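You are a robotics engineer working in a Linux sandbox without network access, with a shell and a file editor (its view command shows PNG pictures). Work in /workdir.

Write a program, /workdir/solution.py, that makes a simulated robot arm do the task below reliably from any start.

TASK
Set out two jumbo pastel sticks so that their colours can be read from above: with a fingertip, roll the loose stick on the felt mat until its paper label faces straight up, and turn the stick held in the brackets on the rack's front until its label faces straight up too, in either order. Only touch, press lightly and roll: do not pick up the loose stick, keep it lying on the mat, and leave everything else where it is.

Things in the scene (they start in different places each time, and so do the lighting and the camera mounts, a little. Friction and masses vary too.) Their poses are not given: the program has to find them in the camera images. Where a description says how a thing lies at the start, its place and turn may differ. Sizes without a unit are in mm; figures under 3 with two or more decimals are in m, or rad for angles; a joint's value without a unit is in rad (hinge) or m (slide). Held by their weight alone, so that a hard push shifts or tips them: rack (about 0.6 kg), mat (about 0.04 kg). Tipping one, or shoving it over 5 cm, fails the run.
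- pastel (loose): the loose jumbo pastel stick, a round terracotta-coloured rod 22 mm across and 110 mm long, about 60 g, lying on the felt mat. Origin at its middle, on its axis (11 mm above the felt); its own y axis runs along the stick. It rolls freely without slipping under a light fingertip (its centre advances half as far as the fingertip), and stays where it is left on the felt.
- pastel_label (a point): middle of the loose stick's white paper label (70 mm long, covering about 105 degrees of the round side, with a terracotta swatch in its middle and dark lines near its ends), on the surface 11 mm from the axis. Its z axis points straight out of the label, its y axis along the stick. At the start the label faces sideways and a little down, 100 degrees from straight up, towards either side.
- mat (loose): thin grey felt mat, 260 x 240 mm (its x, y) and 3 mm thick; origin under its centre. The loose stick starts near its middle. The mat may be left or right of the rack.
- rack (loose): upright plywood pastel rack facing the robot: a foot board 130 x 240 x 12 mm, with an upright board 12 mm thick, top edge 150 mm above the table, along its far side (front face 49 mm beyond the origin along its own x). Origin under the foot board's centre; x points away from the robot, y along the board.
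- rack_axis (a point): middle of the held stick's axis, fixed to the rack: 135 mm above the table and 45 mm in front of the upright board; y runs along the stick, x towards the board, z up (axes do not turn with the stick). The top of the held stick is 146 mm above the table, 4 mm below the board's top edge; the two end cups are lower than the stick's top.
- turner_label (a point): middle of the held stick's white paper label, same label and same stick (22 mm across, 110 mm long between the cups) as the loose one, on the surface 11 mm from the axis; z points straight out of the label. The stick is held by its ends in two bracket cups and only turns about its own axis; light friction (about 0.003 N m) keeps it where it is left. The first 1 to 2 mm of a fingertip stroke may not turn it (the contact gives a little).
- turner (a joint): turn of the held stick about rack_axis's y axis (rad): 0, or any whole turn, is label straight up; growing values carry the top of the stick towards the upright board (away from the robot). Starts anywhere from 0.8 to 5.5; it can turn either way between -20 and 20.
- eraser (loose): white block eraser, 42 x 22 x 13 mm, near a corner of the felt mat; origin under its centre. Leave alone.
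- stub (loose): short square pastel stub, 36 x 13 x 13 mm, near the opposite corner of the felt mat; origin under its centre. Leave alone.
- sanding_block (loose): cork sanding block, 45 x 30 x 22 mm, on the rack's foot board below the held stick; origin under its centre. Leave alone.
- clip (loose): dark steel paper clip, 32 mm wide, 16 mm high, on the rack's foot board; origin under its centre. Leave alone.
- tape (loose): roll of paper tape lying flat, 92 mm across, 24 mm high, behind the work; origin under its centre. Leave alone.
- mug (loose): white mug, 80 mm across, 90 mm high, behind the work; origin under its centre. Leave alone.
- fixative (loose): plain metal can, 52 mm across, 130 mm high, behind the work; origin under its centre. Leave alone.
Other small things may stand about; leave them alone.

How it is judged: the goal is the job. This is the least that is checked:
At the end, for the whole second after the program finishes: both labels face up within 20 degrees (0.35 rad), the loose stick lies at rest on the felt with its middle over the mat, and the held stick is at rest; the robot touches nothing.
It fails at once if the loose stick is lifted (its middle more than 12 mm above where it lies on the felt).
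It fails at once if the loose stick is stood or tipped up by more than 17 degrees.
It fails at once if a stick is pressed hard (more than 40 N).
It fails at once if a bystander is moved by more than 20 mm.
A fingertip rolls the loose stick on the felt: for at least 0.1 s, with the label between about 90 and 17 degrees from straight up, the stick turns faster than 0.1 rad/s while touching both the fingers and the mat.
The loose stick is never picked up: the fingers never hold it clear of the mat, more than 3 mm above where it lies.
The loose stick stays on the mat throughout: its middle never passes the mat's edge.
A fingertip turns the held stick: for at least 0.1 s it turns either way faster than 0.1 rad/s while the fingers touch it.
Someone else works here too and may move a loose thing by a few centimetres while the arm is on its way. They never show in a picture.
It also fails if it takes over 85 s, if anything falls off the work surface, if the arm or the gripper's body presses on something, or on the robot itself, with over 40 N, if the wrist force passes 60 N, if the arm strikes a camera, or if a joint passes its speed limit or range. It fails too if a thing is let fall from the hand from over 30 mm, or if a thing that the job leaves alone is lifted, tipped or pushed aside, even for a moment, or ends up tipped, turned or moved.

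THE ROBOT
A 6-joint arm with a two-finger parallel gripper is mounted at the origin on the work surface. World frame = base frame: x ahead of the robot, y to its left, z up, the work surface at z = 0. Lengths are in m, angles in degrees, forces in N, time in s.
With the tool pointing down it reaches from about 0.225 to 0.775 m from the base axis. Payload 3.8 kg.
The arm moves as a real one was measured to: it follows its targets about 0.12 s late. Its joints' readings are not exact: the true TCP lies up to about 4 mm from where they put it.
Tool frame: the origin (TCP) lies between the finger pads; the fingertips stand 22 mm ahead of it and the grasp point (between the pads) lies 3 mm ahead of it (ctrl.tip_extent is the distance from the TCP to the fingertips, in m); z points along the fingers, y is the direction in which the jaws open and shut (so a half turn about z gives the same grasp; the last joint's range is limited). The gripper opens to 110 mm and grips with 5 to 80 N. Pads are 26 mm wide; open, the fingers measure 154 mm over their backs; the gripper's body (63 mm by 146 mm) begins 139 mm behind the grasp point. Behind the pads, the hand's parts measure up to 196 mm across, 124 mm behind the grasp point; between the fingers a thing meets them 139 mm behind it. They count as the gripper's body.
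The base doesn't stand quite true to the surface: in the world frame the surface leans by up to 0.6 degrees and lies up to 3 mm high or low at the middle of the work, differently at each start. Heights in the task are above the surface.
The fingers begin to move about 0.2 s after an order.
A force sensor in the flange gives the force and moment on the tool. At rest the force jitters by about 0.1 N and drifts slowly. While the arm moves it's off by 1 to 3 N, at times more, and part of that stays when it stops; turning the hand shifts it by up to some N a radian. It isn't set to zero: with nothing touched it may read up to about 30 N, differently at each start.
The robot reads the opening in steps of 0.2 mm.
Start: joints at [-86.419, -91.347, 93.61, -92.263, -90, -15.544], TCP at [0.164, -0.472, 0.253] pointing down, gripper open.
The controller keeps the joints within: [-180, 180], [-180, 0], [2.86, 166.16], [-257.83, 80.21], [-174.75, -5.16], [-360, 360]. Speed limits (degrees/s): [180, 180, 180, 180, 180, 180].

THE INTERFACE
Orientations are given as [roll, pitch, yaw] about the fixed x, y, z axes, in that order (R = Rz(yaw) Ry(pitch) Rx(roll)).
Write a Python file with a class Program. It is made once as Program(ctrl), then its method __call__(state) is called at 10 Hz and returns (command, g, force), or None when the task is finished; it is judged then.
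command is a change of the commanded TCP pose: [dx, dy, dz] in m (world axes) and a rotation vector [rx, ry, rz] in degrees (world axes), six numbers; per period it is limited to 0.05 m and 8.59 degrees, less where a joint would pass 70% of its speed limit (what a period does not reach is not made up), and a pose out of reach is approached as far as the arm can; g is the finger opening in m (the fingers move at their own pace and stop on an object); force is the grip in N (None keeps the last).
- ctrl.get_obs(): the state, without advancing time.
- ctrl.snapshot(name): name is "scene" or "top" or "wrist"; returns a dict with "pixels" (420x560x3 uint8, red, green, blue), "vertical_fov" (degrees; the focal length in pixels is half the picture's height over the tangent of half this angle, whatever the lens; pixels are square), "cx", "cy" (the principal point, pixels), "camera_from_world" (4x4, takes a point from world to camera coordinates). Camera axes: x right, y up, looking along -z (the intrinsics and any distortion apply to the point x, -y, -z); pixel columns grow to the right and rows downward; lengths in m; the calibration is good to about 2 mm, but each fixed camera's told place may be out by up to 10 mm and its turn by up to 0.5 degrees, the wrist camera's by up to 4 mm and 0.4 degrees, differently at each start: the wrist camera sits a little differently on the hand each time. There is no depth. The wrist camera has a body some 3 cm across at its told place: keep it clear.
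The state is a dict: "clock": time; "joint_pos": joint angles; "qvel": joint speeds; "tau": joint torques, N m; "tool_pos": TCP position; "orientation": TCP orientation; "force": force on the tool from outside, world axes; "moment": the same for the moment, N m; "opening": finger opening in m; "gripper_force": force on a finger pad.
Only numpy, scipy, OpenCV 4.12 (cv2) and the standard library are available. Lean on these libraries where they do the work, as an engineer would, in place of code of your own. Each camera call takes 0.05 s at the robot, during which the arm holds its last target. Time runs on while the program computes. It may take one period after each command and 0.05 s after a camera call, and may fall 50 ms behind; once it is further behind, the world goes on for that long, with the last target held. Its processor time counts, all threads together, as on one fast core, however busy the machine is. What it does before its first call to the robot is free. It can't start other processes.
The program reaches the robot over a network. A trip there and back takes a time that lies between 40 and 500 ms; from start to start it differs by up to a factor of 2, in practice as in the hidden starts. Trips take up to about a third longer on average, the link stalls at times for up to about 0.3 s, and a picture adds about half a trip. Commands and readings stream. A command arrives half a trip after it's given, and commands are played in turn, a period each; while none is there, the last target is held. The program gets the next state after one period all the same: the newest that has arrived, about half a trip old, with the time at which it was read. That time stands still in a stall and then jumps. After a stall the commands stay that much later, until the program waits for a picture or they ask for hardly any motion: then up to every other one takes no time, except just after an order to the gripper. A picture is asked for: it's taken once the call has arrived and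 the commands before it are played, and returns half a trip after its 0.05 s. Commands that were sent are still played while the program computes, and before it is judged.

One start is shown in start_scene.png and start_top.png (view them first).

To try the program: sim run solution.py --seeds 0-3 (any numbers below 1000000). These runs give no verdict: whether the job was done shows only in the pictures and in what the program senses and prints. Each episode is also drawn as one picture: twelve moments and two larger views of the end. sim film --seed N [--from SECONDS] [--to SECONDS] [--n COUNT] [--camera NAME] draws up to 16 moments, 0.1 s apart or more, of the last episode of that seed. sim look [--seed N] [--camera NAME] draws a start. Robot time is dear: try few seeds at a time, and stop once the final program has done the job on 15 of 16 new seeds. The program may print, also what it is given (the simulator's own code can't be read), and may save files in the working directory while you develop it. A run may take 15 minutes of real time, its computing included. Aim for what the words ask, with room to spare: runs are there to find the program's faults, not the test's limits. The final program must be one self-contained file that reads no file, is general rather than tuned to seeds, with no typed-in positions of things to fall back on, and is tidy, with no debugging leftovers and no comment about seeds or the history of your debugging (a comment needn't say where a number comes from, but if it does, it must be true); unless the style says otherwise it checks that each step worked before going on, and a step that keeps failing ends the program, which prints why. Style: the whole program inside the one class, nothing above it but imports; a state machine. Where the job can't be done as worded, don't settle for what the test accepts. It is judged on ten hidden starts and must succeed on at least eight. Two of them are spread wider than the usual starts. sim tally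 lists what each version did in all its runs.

View /workdir/start_scene.png

View /workdir/start_top.png

```bash
cd /workdir; ls -la; sim --help; sim run --help; sim look --help; sim film --help; python3 -V; nproc
```

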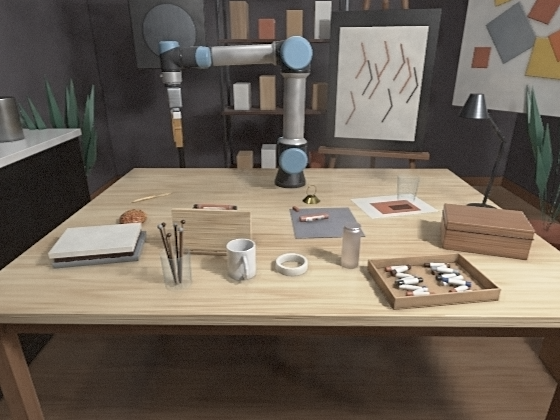

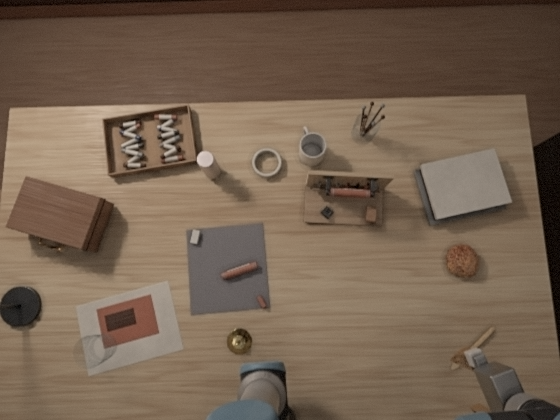

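```text
total 632
drwxr-xr-x  3 agent agent   4096 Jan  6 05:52 .
drwxr-xr-x 23 root  root    4096 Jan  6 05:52 ..
drwxr-xr-x  2 agent agent   4096 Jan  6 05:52 pics
-rw-r--r--  1 agent agent 337516 Jan  1  1970 start_scene.png
-rw-r--r--  1 agent agent 291019 Jan  1  1970 start_top.png
usage: sim [-h] {run,look,film,tally} ...

positional arguments:
  {run,look,film,tally}

options:
  -h, --help            show this help message and exit
usage: sim run [-h] [--seeds SEEDS] [--film] program

positional arguments:
  program

options:
  -h, --help     show this help message and exit
  --seeds SEEDS
  --film
usage: sim look [-h] [--seed SEED] [--camera CAMERA]

options:
  -h, --help       show this help message and exit
  --seed SEED
  --camera CAMERA
usage: sim film [-h] [--seed SEED] [--from START] [--to STOP] [--n N]
                [--camera CAMERA]

options:
  -h, --help       show this help message and exit
  --seed SEED
  --from START
  --to STOP
  --n N
  --camera CAMERA
Python 3.13.15
4
```

```bash
cd /workdir; for s in 0 1 2 3; do sim look --seed $s --camera top; done; sim look --seed 0 --camera wrist; sim look --seed 1; ls pics; sim tally; python3 -c "import cv2,scipy,numpy;print(cv2.__version__,scipy.__version__,numpy.__version__)"; python3 -c "import matplotlib"
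```

```text
picture: /workdir/pics/look_1.png
picture: /workdir/pics/look_2.png
picture: /workdir/pics/look_3.png
picture: /workdir/pics/look_4.png
picture: /workdir/pics/look_5.png
picture: /workdir/pics/look_6.png
look_1.png
look_2.png
look_3.png
look_4.png
look_5.png
look_6.png
no runs yet
4.12.0 1.16.1 2.3.5
Traceback (most recent call last):
  File "<string>", line 1, in <module>
    import matplotlib
ModuleNotFoundError: No module named 'matplotlib'
```

```bash
cd /workdir; python3 -c "
import cv2,numpy as np
I=[cv2.imread(f'pics/look_{i}.png') for i in range(1,7)]
print([i.shape for i in I])
cv2.imwrite('m.png',np.vstack([np.hstack(I[:2]),np.hstack(I[2:4]),np.hstack(I[4:6])]))"
```

View /workdir/m.png

```text
[(420, 560, 3), (420, 560, 3), (420, 560, 3), (420, 560, 3), (420, 560, 3), (420, 560, 3)]
```

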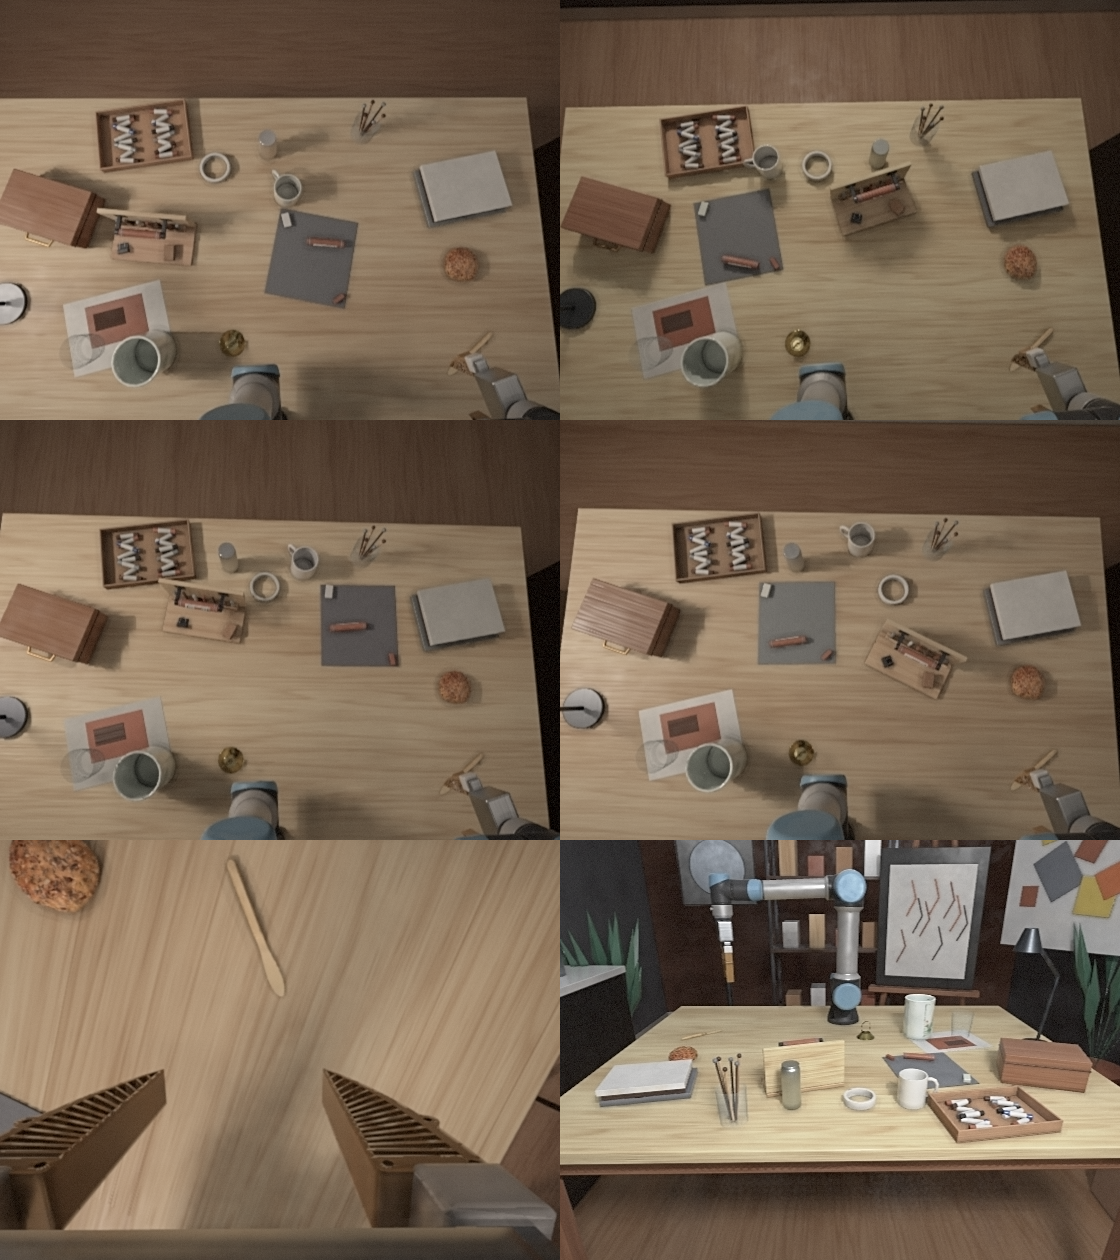

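```bash
cd /workdir; mkdir -p d; cat > probe.py <<'E'
import numpy as np, pickle, time
class Program:
    def __init__(s, ctrl):
        s.c=ctrl
    def __call__(s, st):
        np.set_printoptions(precision=4,suppress=True)
        print(st, s.c.tip_extent, [a for a in dir(s.c) if a[0]!='_'])
        o={'st':st}
        for n in ('top','scene','wrist'):
            o[n]=s.c.snapshot(n); print(n,{k:v for k,v in o[n].items() if k!='pixels'}); print(np.linalg.inv(o[n]['camera_from_world'])); print(s.c.get_obs()['clock'])
        pickle.dump(o,open('d/probe0.pkl','wb'))
E
sim run probe.py --seeds 0
```

```text
seed 0: ran (1.81 s)
  peaks (forces smoothed over 0.04 s; joint_speed as a share of its limit): {'wrist_N': 0.03, 'joint_speed': 0.0}
  printed:
    {'clock': 0.0, 'joint_pos': array([-86.4208, -91.3471,  93.6126, -92.2629, -90.0002, -15.5476]), 'qvel': array([ 0.0376, -0.0406, -0.1156, -0.0008, -0.1132,  0.004 ]), 'tau': array([ -0.0823, -23.3859, -24.5807,  -2.8358,  -0.001 ,   0.0045]), 'tool_pos': array([ 0.1638, -0.4724,  0.2531]), 'orientation': array([179.9995,  -0.0025, 109.1267]), 'force': array([  5.3977,  10.0888, -16.8805]), 'moment': array([ 0.3517, -0.3475, -0.0943]), 'gripper_force': 0.0, 'opening': 0.11058000000000001} 0.022 ['PlanningError', 'get_obs', 'snapshot', 'tip_extent']
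    top {'vertical_fov': 54.33913750744552, 'cx': 278.70124467690397, 'cy': 215.07591418846312, 'camera_from_world': array([[-0.0101, -0.9999, -0.0041, -0.0415],
           [ 0.9848, -0.0107,  0.1734, -0.6074],
           [-0.1734, -0.0023,  0.9848, -1.1477],
           [ 0.    ,  0.    ,  0.    ,  1.    ]])}
    [[-0.0101  0.9848 -0.1734  0.3987]
     [-0.9999 -0.0107 -0.0023 -0.0506]
     [-0.0041  0.1734  0.9848  1.2354]
     [ 0.      0.      0.      1.    ]]
    0.125
    scene {'vertical_fov': 57.237096942943275, 'cx': 280.9181706776291, 'cy': 205.58139313317233, 'camera_from_world': array([[ 0.0019,  0.9999,  0.0148,  0.0285],
           [-0.3872, -0.0129,  0.9219,  0.1238],
           [ 0.922 , -0.0075,  0.3872, -1.8352],
           [ 0.    ,  0.    ,  0.    ,  1.    ]])}
    [[ 0.0019 -0.3872  0.922   1.74  ]
     [ 0.9999 -0.0129 -0.0075 -0.0406]
     [ 0.0148  0.9219  0.3872  0.5959]
     [ 0.      0.      0.      1.    ]]
    0.2667
    wrist {'vertical_fov': 65.18150092816107, 'cx': 273.69368991201037, 'cy': 209.49611319678502, 'camera_from_world': array([[-0.9447, -0.328 , -0.0004, -0.0219],
           [ 0.3197, -0.9204, -0.2251, -0.4586],
           [ 0.0734, -0.2127,  0.9743, -0.5702],
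           [ 0.    ,  0.    ,  0.    ,  1.    ]])}
    [[-0.9447  0.3197  0.0734  0.1678]
     [-0.328  -0.9204 -0.2127 -0.5505]
     [-0.0004 -0.2251  0.9743  0.4524]
     [ 0.      0.      0.      1.    ]]
    0.4667
1 run
```

```bash
cd /workdir; for s in $(seq 0 39); do p=$(sim look --seed $s --camera top | awk '{print $2}'); cp $p d/top_$s.png; done; python3 -c "
import cv2,numpy as np
I=[cv2.resize(cv2.imread(f'd/top_{i}.png')[90:350,70:450],None,fx=1.3,fy=1.3,interpolation=cv2.INTER_CUBIC) for i in range(4,20)]
cv2.imwrite('m.png',np.vstack([np.hstack(I[k:k+4]) for k in range(0,16,4)]))"
```

View /workdir/m.png

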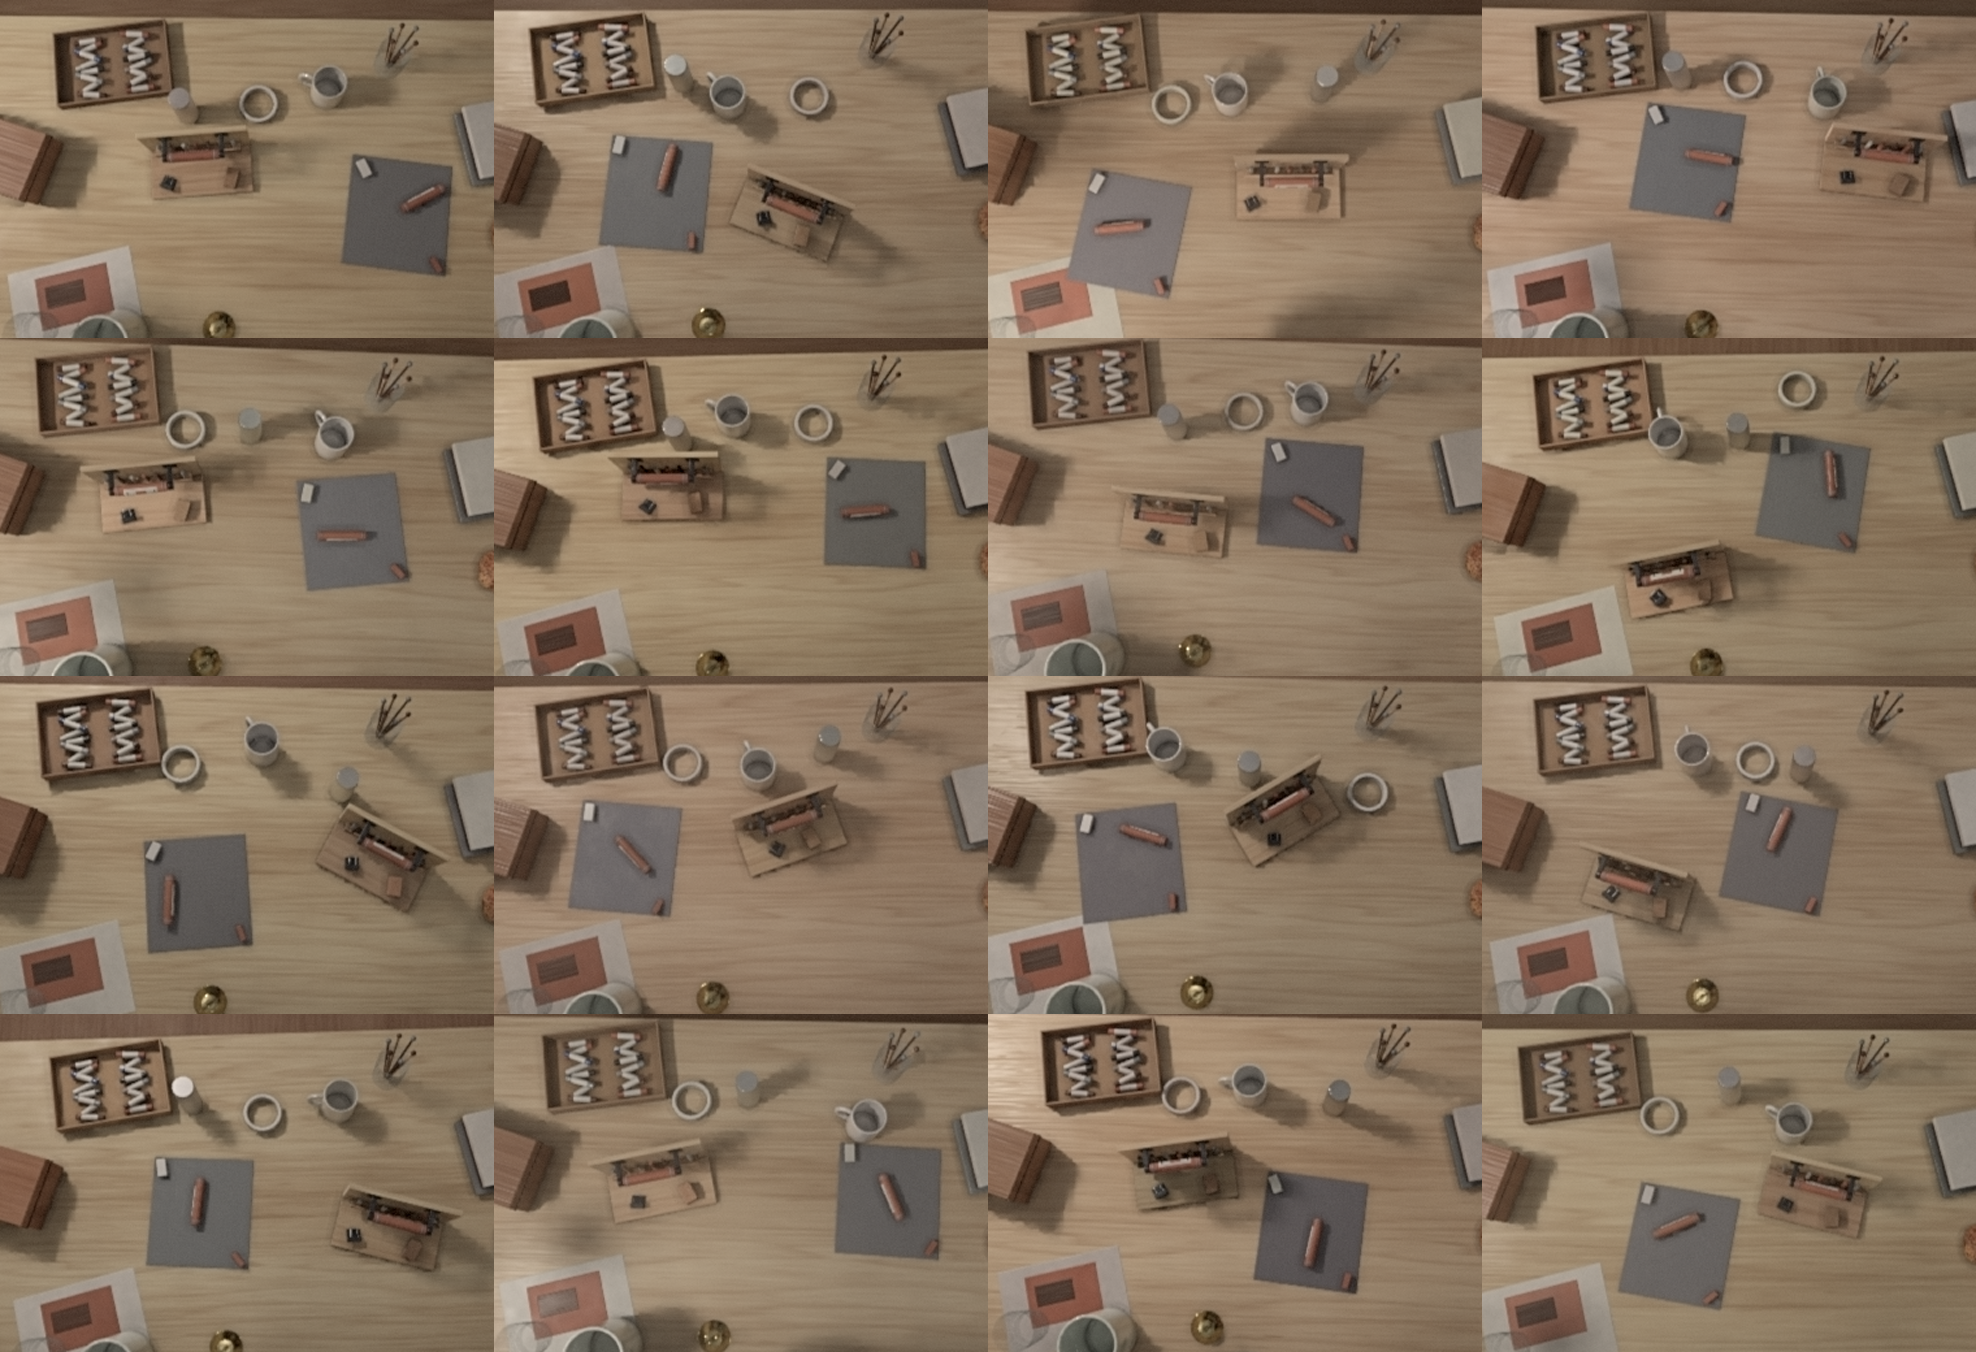

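```bash
cd /workdir; python3 -c "
import cv2,numpy as np
out=[]
for i in (0,6,7,11,14,18):
    I=cv2.imread(f'd/top_{i}.png')[110:330,60:450]; F=np.log(cv2.GaussianBlur(I.astype(np.float32),(0,0),0.7)+4)
    a=F[...,2]-F[...,1]; b=F[...,1]-F[...,0]
    g=lambda x:cv2.cvtColor(np.clip(x*400+30,0,255).astype(np.uint8),8)
    out.append(cv2.resize(np.hstack([I,g(a),g(a-0.6*b)]),None,fx=1.5,fy=1.5,interpolation=2))
cv2.imwrite('m.png',np.vstack(out))"
```

View /workdir/m.png

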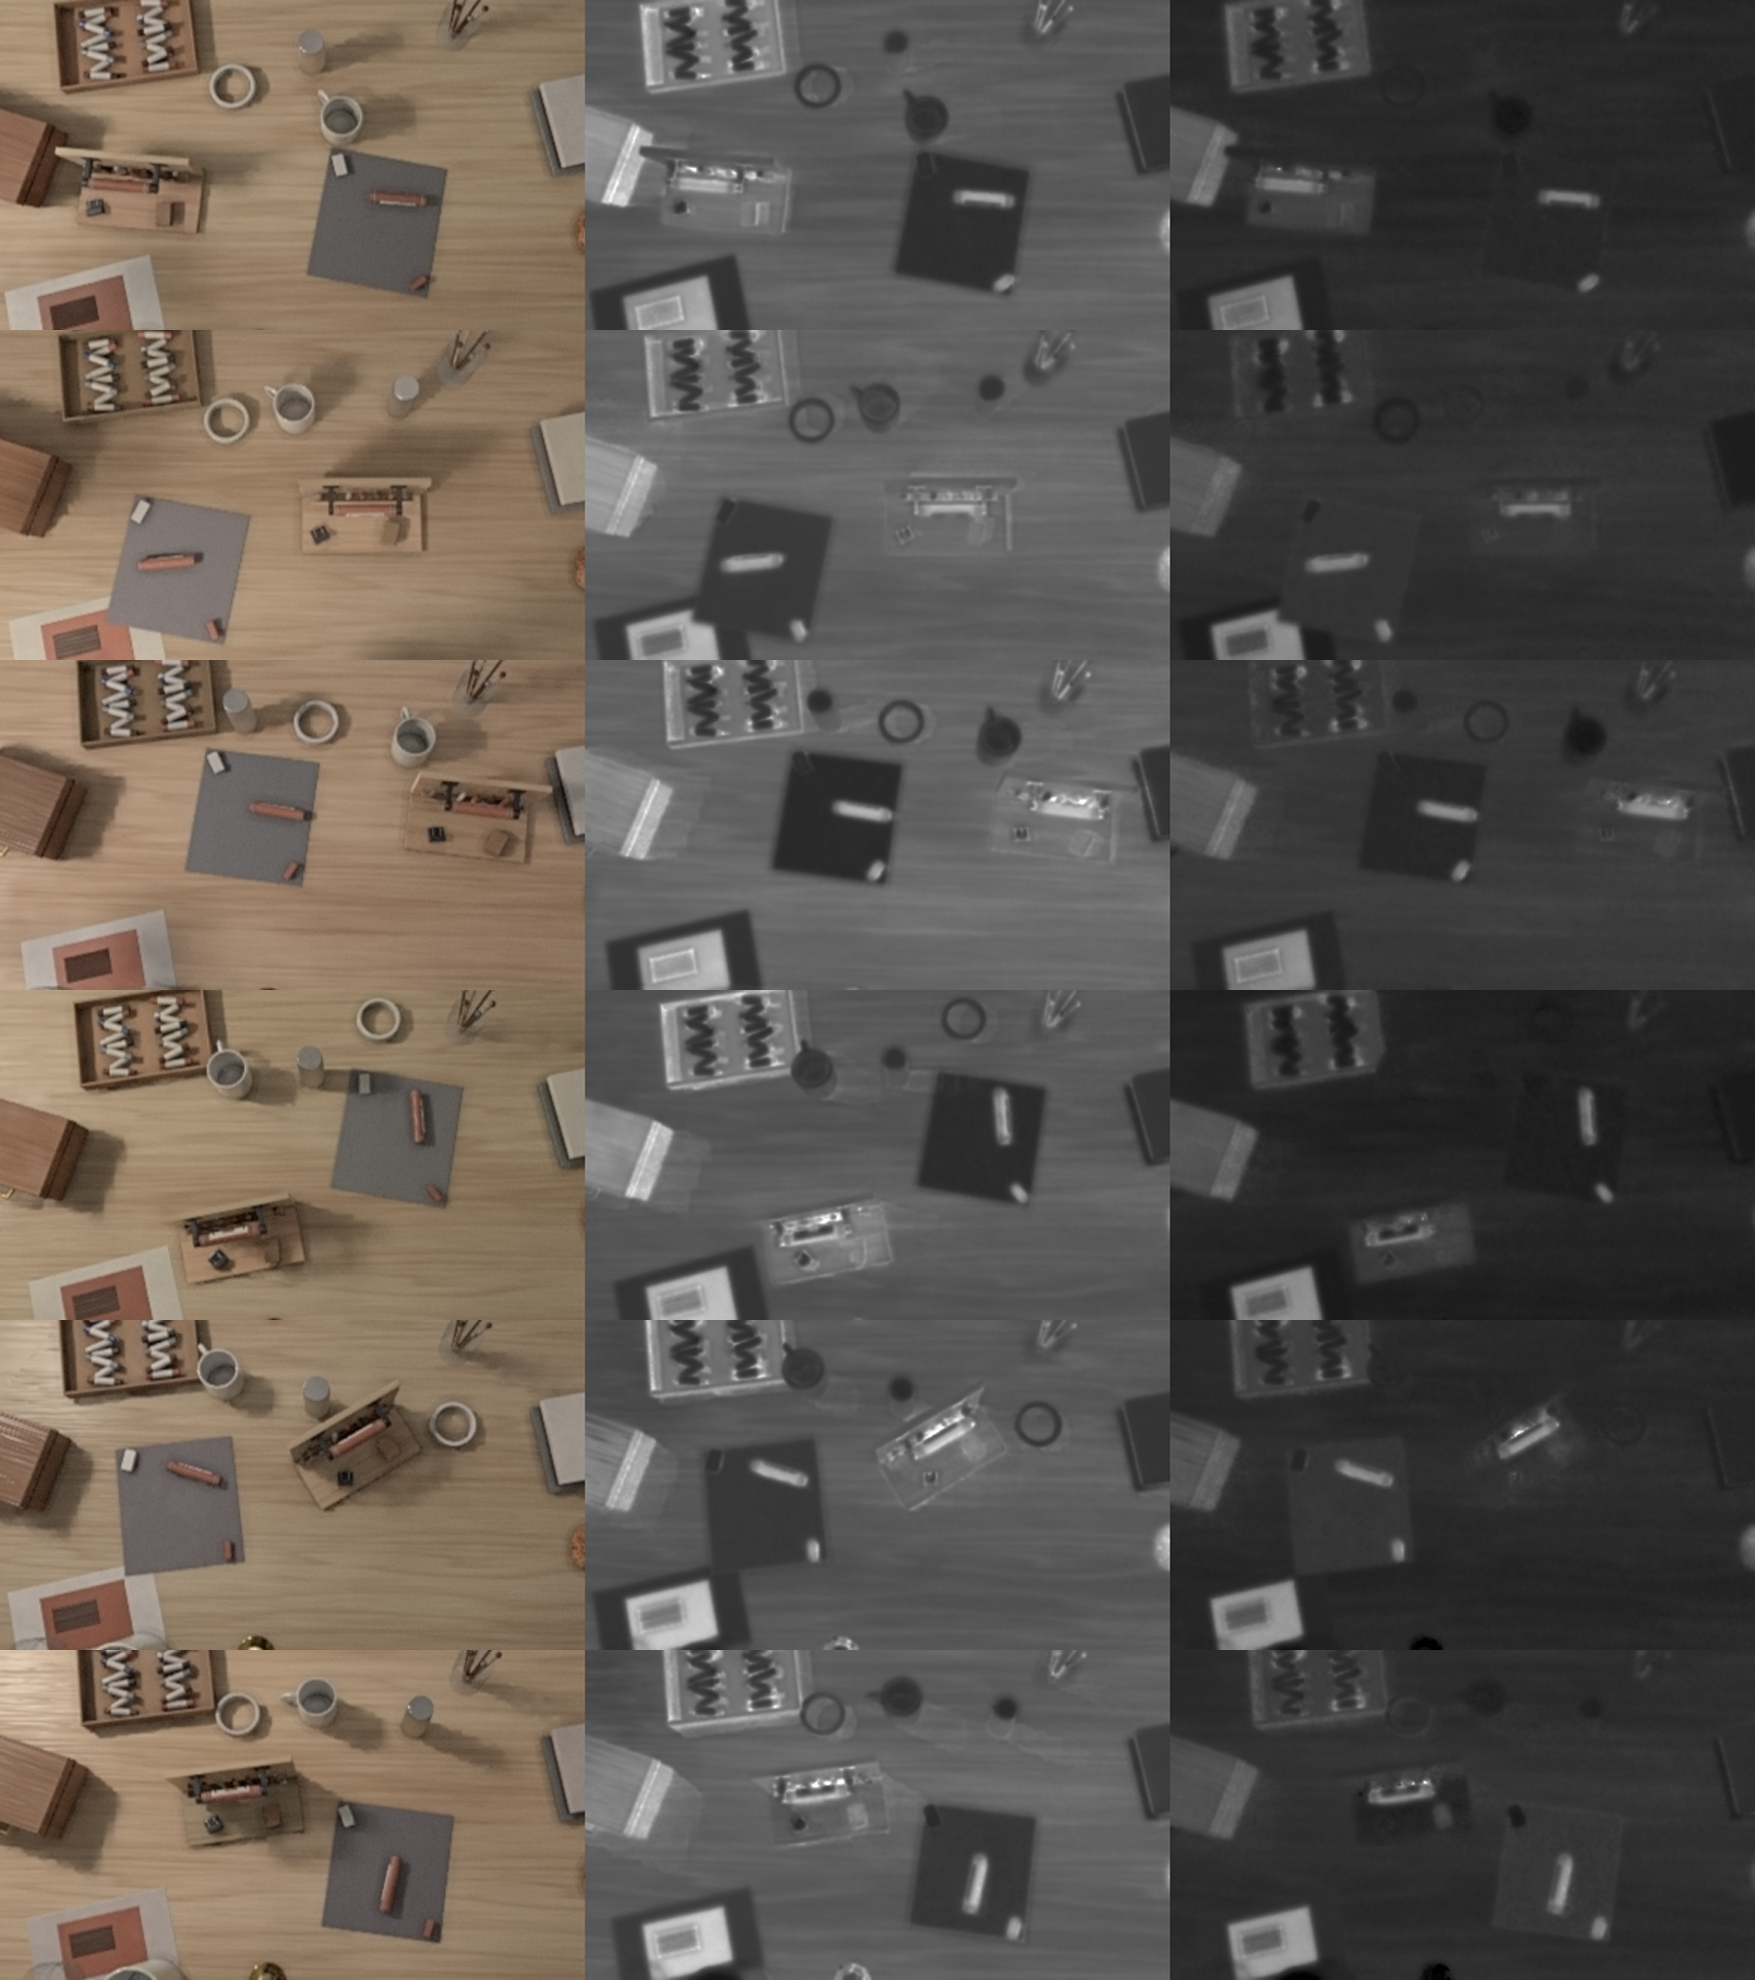

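```bash
cd /workdir; cat > probe.py <<'E'
import numpy as np, pickle
from scipy.spatial.transform import Rotation as Rot
class Program:
    def __init__(s, ctrl):
        s.c=ctrl; s.gen=s.run(); s.g=0.0; s.log=[]; s.shots=[]
    def __call__(s, st):
        s.st=st
        if not s.log: s.p=st['tool_pos'].copy(); s.yaw=st['orientation'][2]
        s.log.append((st,s.p.copy(),s.yaw))
        try: return next(s.gen), s.g, 20
        except StopIteration:
            pickle.dump((s.log,s.shots),open('d/probe1.pkl','wb'))
    def step(s,d,dy=0):
        s.p=s.p+d; s.yaw+=dy; return np.r_[d,0,0,dy]
    def move(s,p,yaw,v=0.3,w=60):
        d=np.array(p)-s.p; dy=yaw-s.yaw
        n=int(max(3,np.ceil(15*max(np.linalg.norm(d)/v,abs(dy)/w))))
        u=np.linspace(0,1,n+1); u=np.diff(3*u*u-2*u**3)
        for k in u: yield s.step(d*k,dy*k)
    def wait(s,n):
        for _ in range(n): yield np.zeros(6)
    def shot(s):
        yield from s.wait(4)
        o=s.c.snapshot('wrist'); s.shots.append((o,s.c.get_obs(),s.p.copy()))
    def bp(s,o,u,v,z):
        f=210/np.tan(np.radians(o['vertical_fov']/2)); W=np.linalg.inv(o['camera_from_world'])
        r=W[:3,:3]@[(u-o['cx'])/f,-(v-o['cy'])/f,-1]; return W[:3,3]+r*(z-W[2,3])/r[2]
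    def run(s):
        o=s.c.snapshot('top'); H=s.bp(o,140,233.3,.135); L=s.bp(o,325.3,243.3,.014); print(H,L)
        yield from s.move([L[0],L[1],.26],0)
        yield from s.shot()
        for P in (L,H):
            yield from s.move([P[0],P[1],.26],0)
            for dx,dz in ((-.03,.08),(0,.05),(-.03,.05),(.04,.05),(.08,.05)):
                yield from s.move([P[0]+dx,P[1],P[2]+.011+dz],0); yield from s.shot()
            yield from s.move([P[0],P[1],P[2]+.011+.022+.012],0); yield from s.shot()
            f0=s.st['force'][2]
            for k in range(50):
                yield s.step(np.array([0,0,-.0005]))
                if s.st['force'][2]-f0>3: break
            yield from s.shot()
            for k in range(10): yield s.step(np.array([.001,0,0]))
            yield from s.shot()
            yield from s.move(s.p+[0,0,.015],0); yield from s.shot()
            yield from s.move([P[0],P[1],.26],0)
E
sim run probe.py --seeds 0; python3 -c "
import pickle,cv2,numpy as np
log,sh=pickle.load(open('d/probe1.pkl','rb'))
I=[s[0]['pixels'][...,::-1] for s in sh]; I+=[I[0]*0]*(20-len(I))
cv2.imwrite('m.png',np.vstack([np.hstack(I[k:k+4]) for k in range(0,20,4)]))
np.set_printoptions(precision=2,suppress=True,linewidth=200)
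for st,p,y in log:
  if p[2]<.062 or (p[1]>.1 and p[2]<.182): print('%.2f'%st['clock'],p*1000,st['tool_pos']*1000,st['force'],st['moment']*100,st['opening'])
"
```

View /workdir/m.png

```text
seed 0: ran (31.57 s)
  peaks (forces smoothed over 0.04 s; joint_speed as a share of its limit): {'wrist_N': 6.16, 'joint_speed': 0.49}
  printed:
    [0.54637621 0.32878819 0.135     ] [ 0.52650663 -0.18640811  0.014     ]
seed 0 drawn, picture: /workdir/pics/film_2_0.png
1 run
9.16 [ 534.83 -186.41   60.66] [ 575.83 -186.64   68.91] [ 11.61  -0.42 -16.6 ] [-18.64 -43.1   -9.68] 0.00038
9.26 [ 526.51 -186.41   59.  ] [ 554.24 -186.67   64.64] [ 10.35  -0.65 -16.53] [-16.74 -26.04 -10.31] 0.00038
9.36 [ 526.51 -186.41   59.  ] [ 536.97 -186.54   61.17] [  9.81   0.27 -17.46] [-15.52 -14.52  -9.51] 0.00038
9.45 [ 526.51 -186.41   59.  ] [ 529.11 -186.48   59.63] [  9.19  -0.49 -17.02] [-16.89 -11.79  -9.67] 0.00038
9.56 [ 526.51 -186.41   59.  ] [ 526.97 -186.5    59.21] [ 10.56  -0.56 -17.18] [-19.13 -27.35  -9.72] 0.00038
9.65 [ 526.51 -186.41   59.  ] [ 526.59 -186.44   59.05] [ 10.34  -1.09 -16.88] [-18.65 -30.05 -11.25] 0.00038
9.94 [ 526.51 -186.41   58.5 ] [ 526.52 -186.42   59.02] [ 10.55  -0.93 -17.09] [-19.02 -31.67  -9.82] 0.00038
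10.04 [ 526.51 -186.41   58.  ] [ 526.52 -186.43   58.88] [ 10.12  -0.83 -16.91] [-18.89 -32.57 -10.11] 0.00038
10.14 [ 526.51 -186.41   57.5 ] [ 526.54 -186.43   58.52] [ 10.39  -0.4  -16.88] [-17.41 -32.19  -9.91] 0.00038
10.25 [ 526.51 -186.41   57.  ] [ 526.52 -186.43   58.01] [ 10.17  -0.73 -16.68] [-18.95 -31.86  -9.38] 0.00038
10.34 [ 526.51 -186.41   56.5 ] [ 526.51 -186.43   57.51] [ 10.48  -0.89 -16.92] [-18.23 -32.25 -10.12] 0.00038
10.45 [ 526.51 -186.41   56.  ] [ 526.53 -186.45   57.  ] [ 10.38  -0.39 -17.06] [-18.35 -31.72  -9.33] 0.00038
10.55 [ 526.51 -186.41   55.5 ] [ 526.53 -186.44   56.49] [ 10.44  -0.36 -16.8 ] [-16.3  -30.54  -8.88] 0.00038
10.65 [ 526.51 -186.41   55.  ] [ 526.48 -186.44   55.98] [ 10.58  -0.59 -16.5 ] [-17.15 -32.31 -10.49] 0.00038
10.75 [ 526.51 -186.41   54.5 ] [ 526.52 -186.43   55.49] [ 10.02  -0.5  -16.55] [-16.7  -31.38 -10.  ] 0.00038
10.84 [ 526.51 -186.41   54.  ] [ 526.51 -186.4    55.03] [ 10.32  -0.5  -16.55] [-17.68 -30.08 -10.06] 0.00038
10.95 [ 526.51 -186.41   53.5 ] [ 526.51 -186.44   54.49] [ 10.36  -0.42 -16.79] [-16.53 -30.95  -9.3 ] 0.00038
11.04 [ 526.51 -186.41   53.  ] [ 526.53 -186.44   54.04] [ 10.27  -0.48 -16.82] [-17.32 -31.02  -9.46] 0.00038
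11.15 [ 526.51 -186.41   52.5 ] [ 526.53 -186.41   53.48] [  9.96  -0.54 -17.28] [-18.26 -29.83  -9.47] 0.00038
11.25 [ 526.51 -186.41   52.  ] [ 526.53 -186.4    53.01] [  9.95  -0.67 -17.16] [-17.8  -29.42  -8.06] 0.00038
11.34 [ 526.51 -186.41   51.5 ] [ 526.52 -186.44   52.54] [  9.74  -0.38 -17.4 ] [-18.14 -28.37  -7.89] 0.00038
11.45 [ 526.51 -186.41   51.  ] [ 526.51 -186.4    51.98] [  9.77  -0.54 -17.32] [-17.86 -30.13 -10.26] 0.00038
11.55 [ 526.51 -186.41   50.5 ] [ 526.52 -186.4    51.48] [ 10.19  -0.2  -17.02] [-17.18 -30.15  -9.76] 0.00038
11.65 [ 526.51 -186.41   50.  ] [ 526.52 -186.43   51.01] [ 10.03  -0.25 -16.68] [-16.99 -30.38  -9.35] 0.00038
11.73 [ 526.51 -186.41   49.5 ] [ 526.51 -186.42   50.57] [ 10.57  -0.58 -16.92] [-16.93 -31.86  -9.5 ] 0.00038
11.85 [ 526.51 -186.41   49.  ] [ 526.51 -186.42   49.97] [ 10.2   -0.71 -16.91] [-17.62 -31.21 -10.07] 0.00038
11.95 [ 526.51 -186.41   48.5 ] [ 526.52 -186.42   49.51] [ 10.9   -0.57 -16.75] [-16.29 -31.97 -10.01] 0.00038
12.05 [ 526.51 -186.41   48.  ] [ 526.58 -186.47   49.08] [ 10.21  -0.53 -15.89] [-13.39 -27.77  -9.42] 0.00038
12.15 [ 526.51 -186.41   47.5 ] [ 526.62 -186.47   48.63] [ 10.62  -0.44 -14.53] [-11.8  -27.3   -9.65] 0.00038
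12.24 [ 526.51 -186.41   47.  ] [ 526.7  -186.52   48.3 ] [ 10.25  -0.08 -13.49] [ -7.71 -25.02 -10.07] 0.00038
12.35 [ 526.51 -186.41   47.  ] [ 526.78 -186.52   47.82] [ 10.08   0.21 -11.86] [ -2.52 -21.19  -9.27] 0.00038
12.45 [ 526.51 -186.41   47.  ] [ 526.79 -186.57   47.54] [  9.66   0.13 -10.82] [  1.27 -20.09  -8.98] 0.00038
12.55 [ 526.51 -186.41   47.  ] [ 526.86 -186.6    47.53] [  9.97   0.17 -10.64] [  1.83 -19.48  -8.95] 0.00038
12.64 [ 526.51 -186.41   47.  ] [ 526.87 -186.59   47.54] [ 10.01   0.24 -10.53] [  1.08 -20.06  -9.65] 0.00038
12.92 [ 527.51 -186.41   47.  ] [ 526.87 -186.6    47.53] [  9.88   0.21 -10.83] [  2.87 -19.53  -9.76] 0.00038
13.03 [ 528.51 -186.41   47.  ] [ 527.17 -186.53   47.51] [  9.91  -0.12 -10.8 ] [  2.44 -16.75  -9.86] 0.00038
13.12 [ 529.51 -186.41   47.  ] [ 527.97 -186.59   47.53] [  9.84   0.12 -10.45] [  0.52 -18.61  -7.92] 0.00038
13.22 [ 530.51 -186.41   47.  ] [ 528.9  -186.59   47.49] [  9.64  -0.47 -10.74] [ -3.99 -16.84 -10.22] 0.00038
13.32 [ 531.51 -186.41   47.  ] [ 529.89 -186.66   47.51] [  9.35  -0.88 -10.93] [-11.75 -14.53  -9.09] 0.00038
13.42 [ 532.51 -186.41   47.  ] [ 530.81 -186.66   47.52] [  9.11  -0.21 -10.75] [-15.86 -14.11  -8.99] 0.00038
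13.52 [ 533.51 -186.41   47.  ] [ 531.81 -186.67   47.54] [  9.01  -0.04 -10.61] [-20.33 -13.16  -7.09] 0.00038
13.62 [ 534.51 -186.41   47.  ] [ 532.9  -186.7    47.56] [  9.34  -1.11 -11.19] [-28.76 -14.17  -8.86] 0.00038
13.72 [ 535.51 -186.41   47.  ] [ 533.81 -186.71   47.57] [  9.43  -0.99 -11.19] [-33.59 -12.73  -8.22] 0.00038
13.82 [ 536.51 -186.41   47.  ] [ 534.9  -186.76   47.57] [  9.52  -1.16 -11.04] [-36.87 -14.33  -7.8 ] 0.00038
13.93 [ 536.51 -186.41   47.  ] [ 535.87 -186.77   47.53] [  9.37  -1.4  -10.66] [-41.52 -11.79  -8.67] 0.00038
14.02 [ 536.51 -186.41   47.  ] [ 536.58 -186.76   47.51] [  9.39  -1.04 -10.8 ] [-42.55 -14.63  -8.87] 0.00038
14.12 [ 536.51 -186.41   47.  ] [ 536.78 -186.8    47.55] [  9.51  -1.31 -10.87] [-44.46 -13.43  -8.63] 0.00038
14.22 [ 536.51 -186.41   47.  ] [ 536.83 -186.79   47.56] [  9.34  -0.79 -11.  ] [-44.37 -12.7   -7.51] 0.00038
14.49 [ 536.51 -186.41   50.89] [ 536.83 -186.78   47.55] [  9.38  -0.98 -11.06] [-44.51 -12.09  -8.92] 0.00038
14.60 [ 536.51 -186.41   58.11] [ 536.74 -186.71   48.32] [  9.9   -1.16 -14.2 ] [-51.06 -27.08  -7.67] 0.00038
23.81 [554.7  328.79 181.66] [602.77 328.77 191.2 ] [ 12.52  -0.11 -17.02] [-15.9  -48.8  -11.25] 0.00038
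23.95 [546.38 328.79 180.  ] [572.53 328.93 185.37] [ 11.36  -1.01 -17.55] [-15.84 -27.88  -9.34] 0.00038
24.04 [546.38 328.79 180.  ] [556.86 328.96 182.32] [  8.72   0.1  -17.7 ] [-16.6  -12.64  -9.95] 0.00038
24.06 [546.38 328.79 180.  ] [554.82 328.96 181.95] [  8.72  -0.46 -18.32] [-19.49  -9.88 -10.23] 0.00038
24.06 [546.38 328.79 180.  ] [554.82 328.96 181.95] [  8.72  -0.46 -18.32] [-19.49  -9.88 -10.23] 0.00038
24.35 [546.38 328.79 180.  ] [546.44 328.81 180.11] [ 10.91  -0.74 -16.86] [-17.78 -31.69 -11.17] 0.00038
24.72 [546.38 328.79 179.5 ] [546.38 328.79 180.03] [ 10.63  -0.84 -16.84] [-16.6  -33.42 -10.1 ] 0.00038
24.82 [546.38 328.79 179.  ] [546.4  328.77 179.92] [ 10.43  -0.75 -16.74] [-17.6  -31.58 -10.02] 0.00038
24.93 [546.38 328.79 178.5 ] [546.4  328.77 179.46] [ 10.35  -0.56 -16.77] [-16.86 -32.18  -9.91] 0.00038
25.02 [546.38 328.79 178.  ] [546.38 328.77 178.98] [ 10.76  -0.85 -17.03] [-17.77 -32.53  -8.28] 0.00038
25.12 [546.38 328.79 177.5 ] [546.38 328.78 178.49] [ 10.51  -0.82 -17.  ] [-18.42 -32.21  -9.95] 0.00038
25.23 [546.38 328.79 177.  ] [546.39 328.76 177.96] [ 10.5   -0.73 -17.11] [-17.29 -30.27  -9.84] 0.00038
25.32 [546.38 328.79 176.5 ] [546.4  328.75 177.49] [ 10.08  -0.28 -16.84] [-15.78 -30.49  -9.32] 0.00038
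25.43 [546.38 328.79 176.  ] [546.4  328.79 176.98] [ 10.44  -0.54 -17.23] [-17.52 -31.81  -9.67] 0.00038
25.52 [546.38 328.79 175.5 ] [546.39 328.75 176.46] [ 10.44  -0.55 -16.81] [-16.39 -30.89  -9.61] 0.00038
25.62 [546.38 328.79 175.  ] [546.38 328.77 175.99] [ 10.29  -0.83 -16.53] [-16.18 -31.03  -8.01] 0.00038
25.73 [546.38 328.79 174.5 ] [546.37 328.8  175.51] [ 10.02  -0.64 -16.09] [-16.8  -30.84  -9.26] 0.00038
25.82 [546.38 328.79 174.  ] [546.39 328.76 174.99] [ 10.    -0.62 -16.47] [-15.99 -31.48 -10.95] 0.00038
25.93 [546.38 328.79 173.5 ] [546.38 328.8  174.48] [ 10.22  -0.66 -16.22] [-15.58 -31.45  -8.23] 0.00038
26.02 [546.38 328.79 173.  ] [546.38 328.77 173.99] [ 10.03  -0.37 -16.  ] [-15.66 -32.48  -9.09] 0.00038
26.12 [546.38 328.79 172.5 ] [546.43 328.77 173.6 ] [ 10.32  -0.71 -15.52] [-16.85 -31.19 -10.3 ] 0.00038
26.22 [546.38 328.79 172.  ] [546.43 328.8  173.12] [ 10.01  -0.65 -15.55] [-17.86 -30.98  -9.91] 0.00038
26.32 [546.38 328.79 171.5 ] [546.5  328.78 172.72] [ 10.13  -0.93 -14.84] [-19.9  -30.85  -9.99] 0.00038
26.42 [546.38 328.79 171.  ] [546.54 328.79 172.29] [ 10.18  -1.08 -14.  ] [-21.62 -31.68  -9.82] 0.00038
26.52 [546.38 328.79 170.5 ] [546.59 328.81 171.85] [ 10.13  -0.68 -12.98] [-22.5  -33.65  -8.62] 0.00038
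26.61 [546.38 328.79 170.5 ] [546.65 328.81 171.54] [ 10.46  -1.24 -12.25] [-24.56 -39.03  -9.74] 0.00038
26.73 [546.38 328.79 170.5 ] [546.72 328.81 171.21] [ 10.59  -1.1  -11.76] [-25.72 -45.33  -9.43] 0.00038
26.82 [546.38 328.79 170.5 ] [546.74 328.82 171.14] [ 10.54  -1.33 -11.79] [-27.9  -46.61  -8.97] 0.00038
26.92 [546.38 328.79 170.5 ] [546.76 328.81 171.14] [ 10.62  -1.27 -11.85] [-27.37 -46.62 -10.39] 0.00038
27.35 [547.38 328.79 170.5 ] [546.74 328.85 171.13] [ 10.76  -1.49 -11.91] [-28.03 -47.31  -9.27] 0.00038
27.45 [548.38 328.79 170.5 ] [547.04 328.76 171.14] [ 10.5   -1.32 -11.77] [-30.19 -45.1   -9.64] 0.00038
27.56 [549.38 328.79 170.5 ] [547.89 328.8  171.06] [ 10.59  -1.22 -12.74] [-32.75 -49.05  -8.57] 0.00038
27.66 [550.38 328.79 170.5 ] [548.79 328.79 170.99] [ 10.6   -0.72 -13.73] [-32.18 -50.    -8.17] 0.00038
27.76 [551.38 328.79 170.5 ] [549.76 328.75 170.87] [ 10.4   -0.85 -14.64] [-34.03 -48.71  -9.05] 0.00038
27.86 [552.38 328.79 170.5 ] [550.71 328.76 170.77] [ 10.15  -1.02 -15.21] [-29.74 -44.13  -8.9 ] 0.00038
27.96 [553.38 328.79 170.5 ] [551.67 328.7  170.7 ] [  9.84  -1.05 -16.01] [-29.5  -37.88  -8.97] 0.00038
28.06 [554.38 328.79 170.5 ] [552.5  328.77 170.63] [ 10.2   -0.91 -15.88] [-28.17 -33.29 -10.02] 0.00038
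28.16 [555.38 328.79 170.5 ] [553.4  328.75 170.61] [  9.98  -0.57 -16.62] [-24.02 -29.88  -8.79] 0.00038
28.26 [556.38 328.79 170.5 ] [554.37 328.78 170.55] [  9.44  -0.23 -17.16] [-17.69 -30.12  -9.42] 0.00038
28.36 [556.38 328.79 170.5 ] [555.36 328.79 170.55] [ 10.14  -0.35 -16.65] [-16.68 -30.15  -9.65] 0.00038
28.42 [556.38 328.79 170.5 ] [555.92 328.77 170.54] [  9.84  -0.31 -16.55] [-16.46 -33.01  -8.97] 0.00038
28.42 [556.38 328.79 170.5 ] [555.92 328.77 170.54] [  9.84  -0.31 -16.55] [-16.46 -33.01  -8.97] 0.00038
28.42 [556.38 328.79 170.5 ] [555.92 328.77 170.54] [  9.84  -0.31 -16.55] [-16.46 -33.01  -8.97] 0.00038
29.01 [556.38 328.79 174.39] [556.41 328.79 170.53] [ 10.53  -0.18 -17.06] [-16.27 -30.86  -9.16] 0.00038
29.10 [556.38 328.79 181.61] [556.32 328.75 171.49] [ 10.41  -0.7  -17.23] [-18.81 -30.71 -10.58] 0.00038
```

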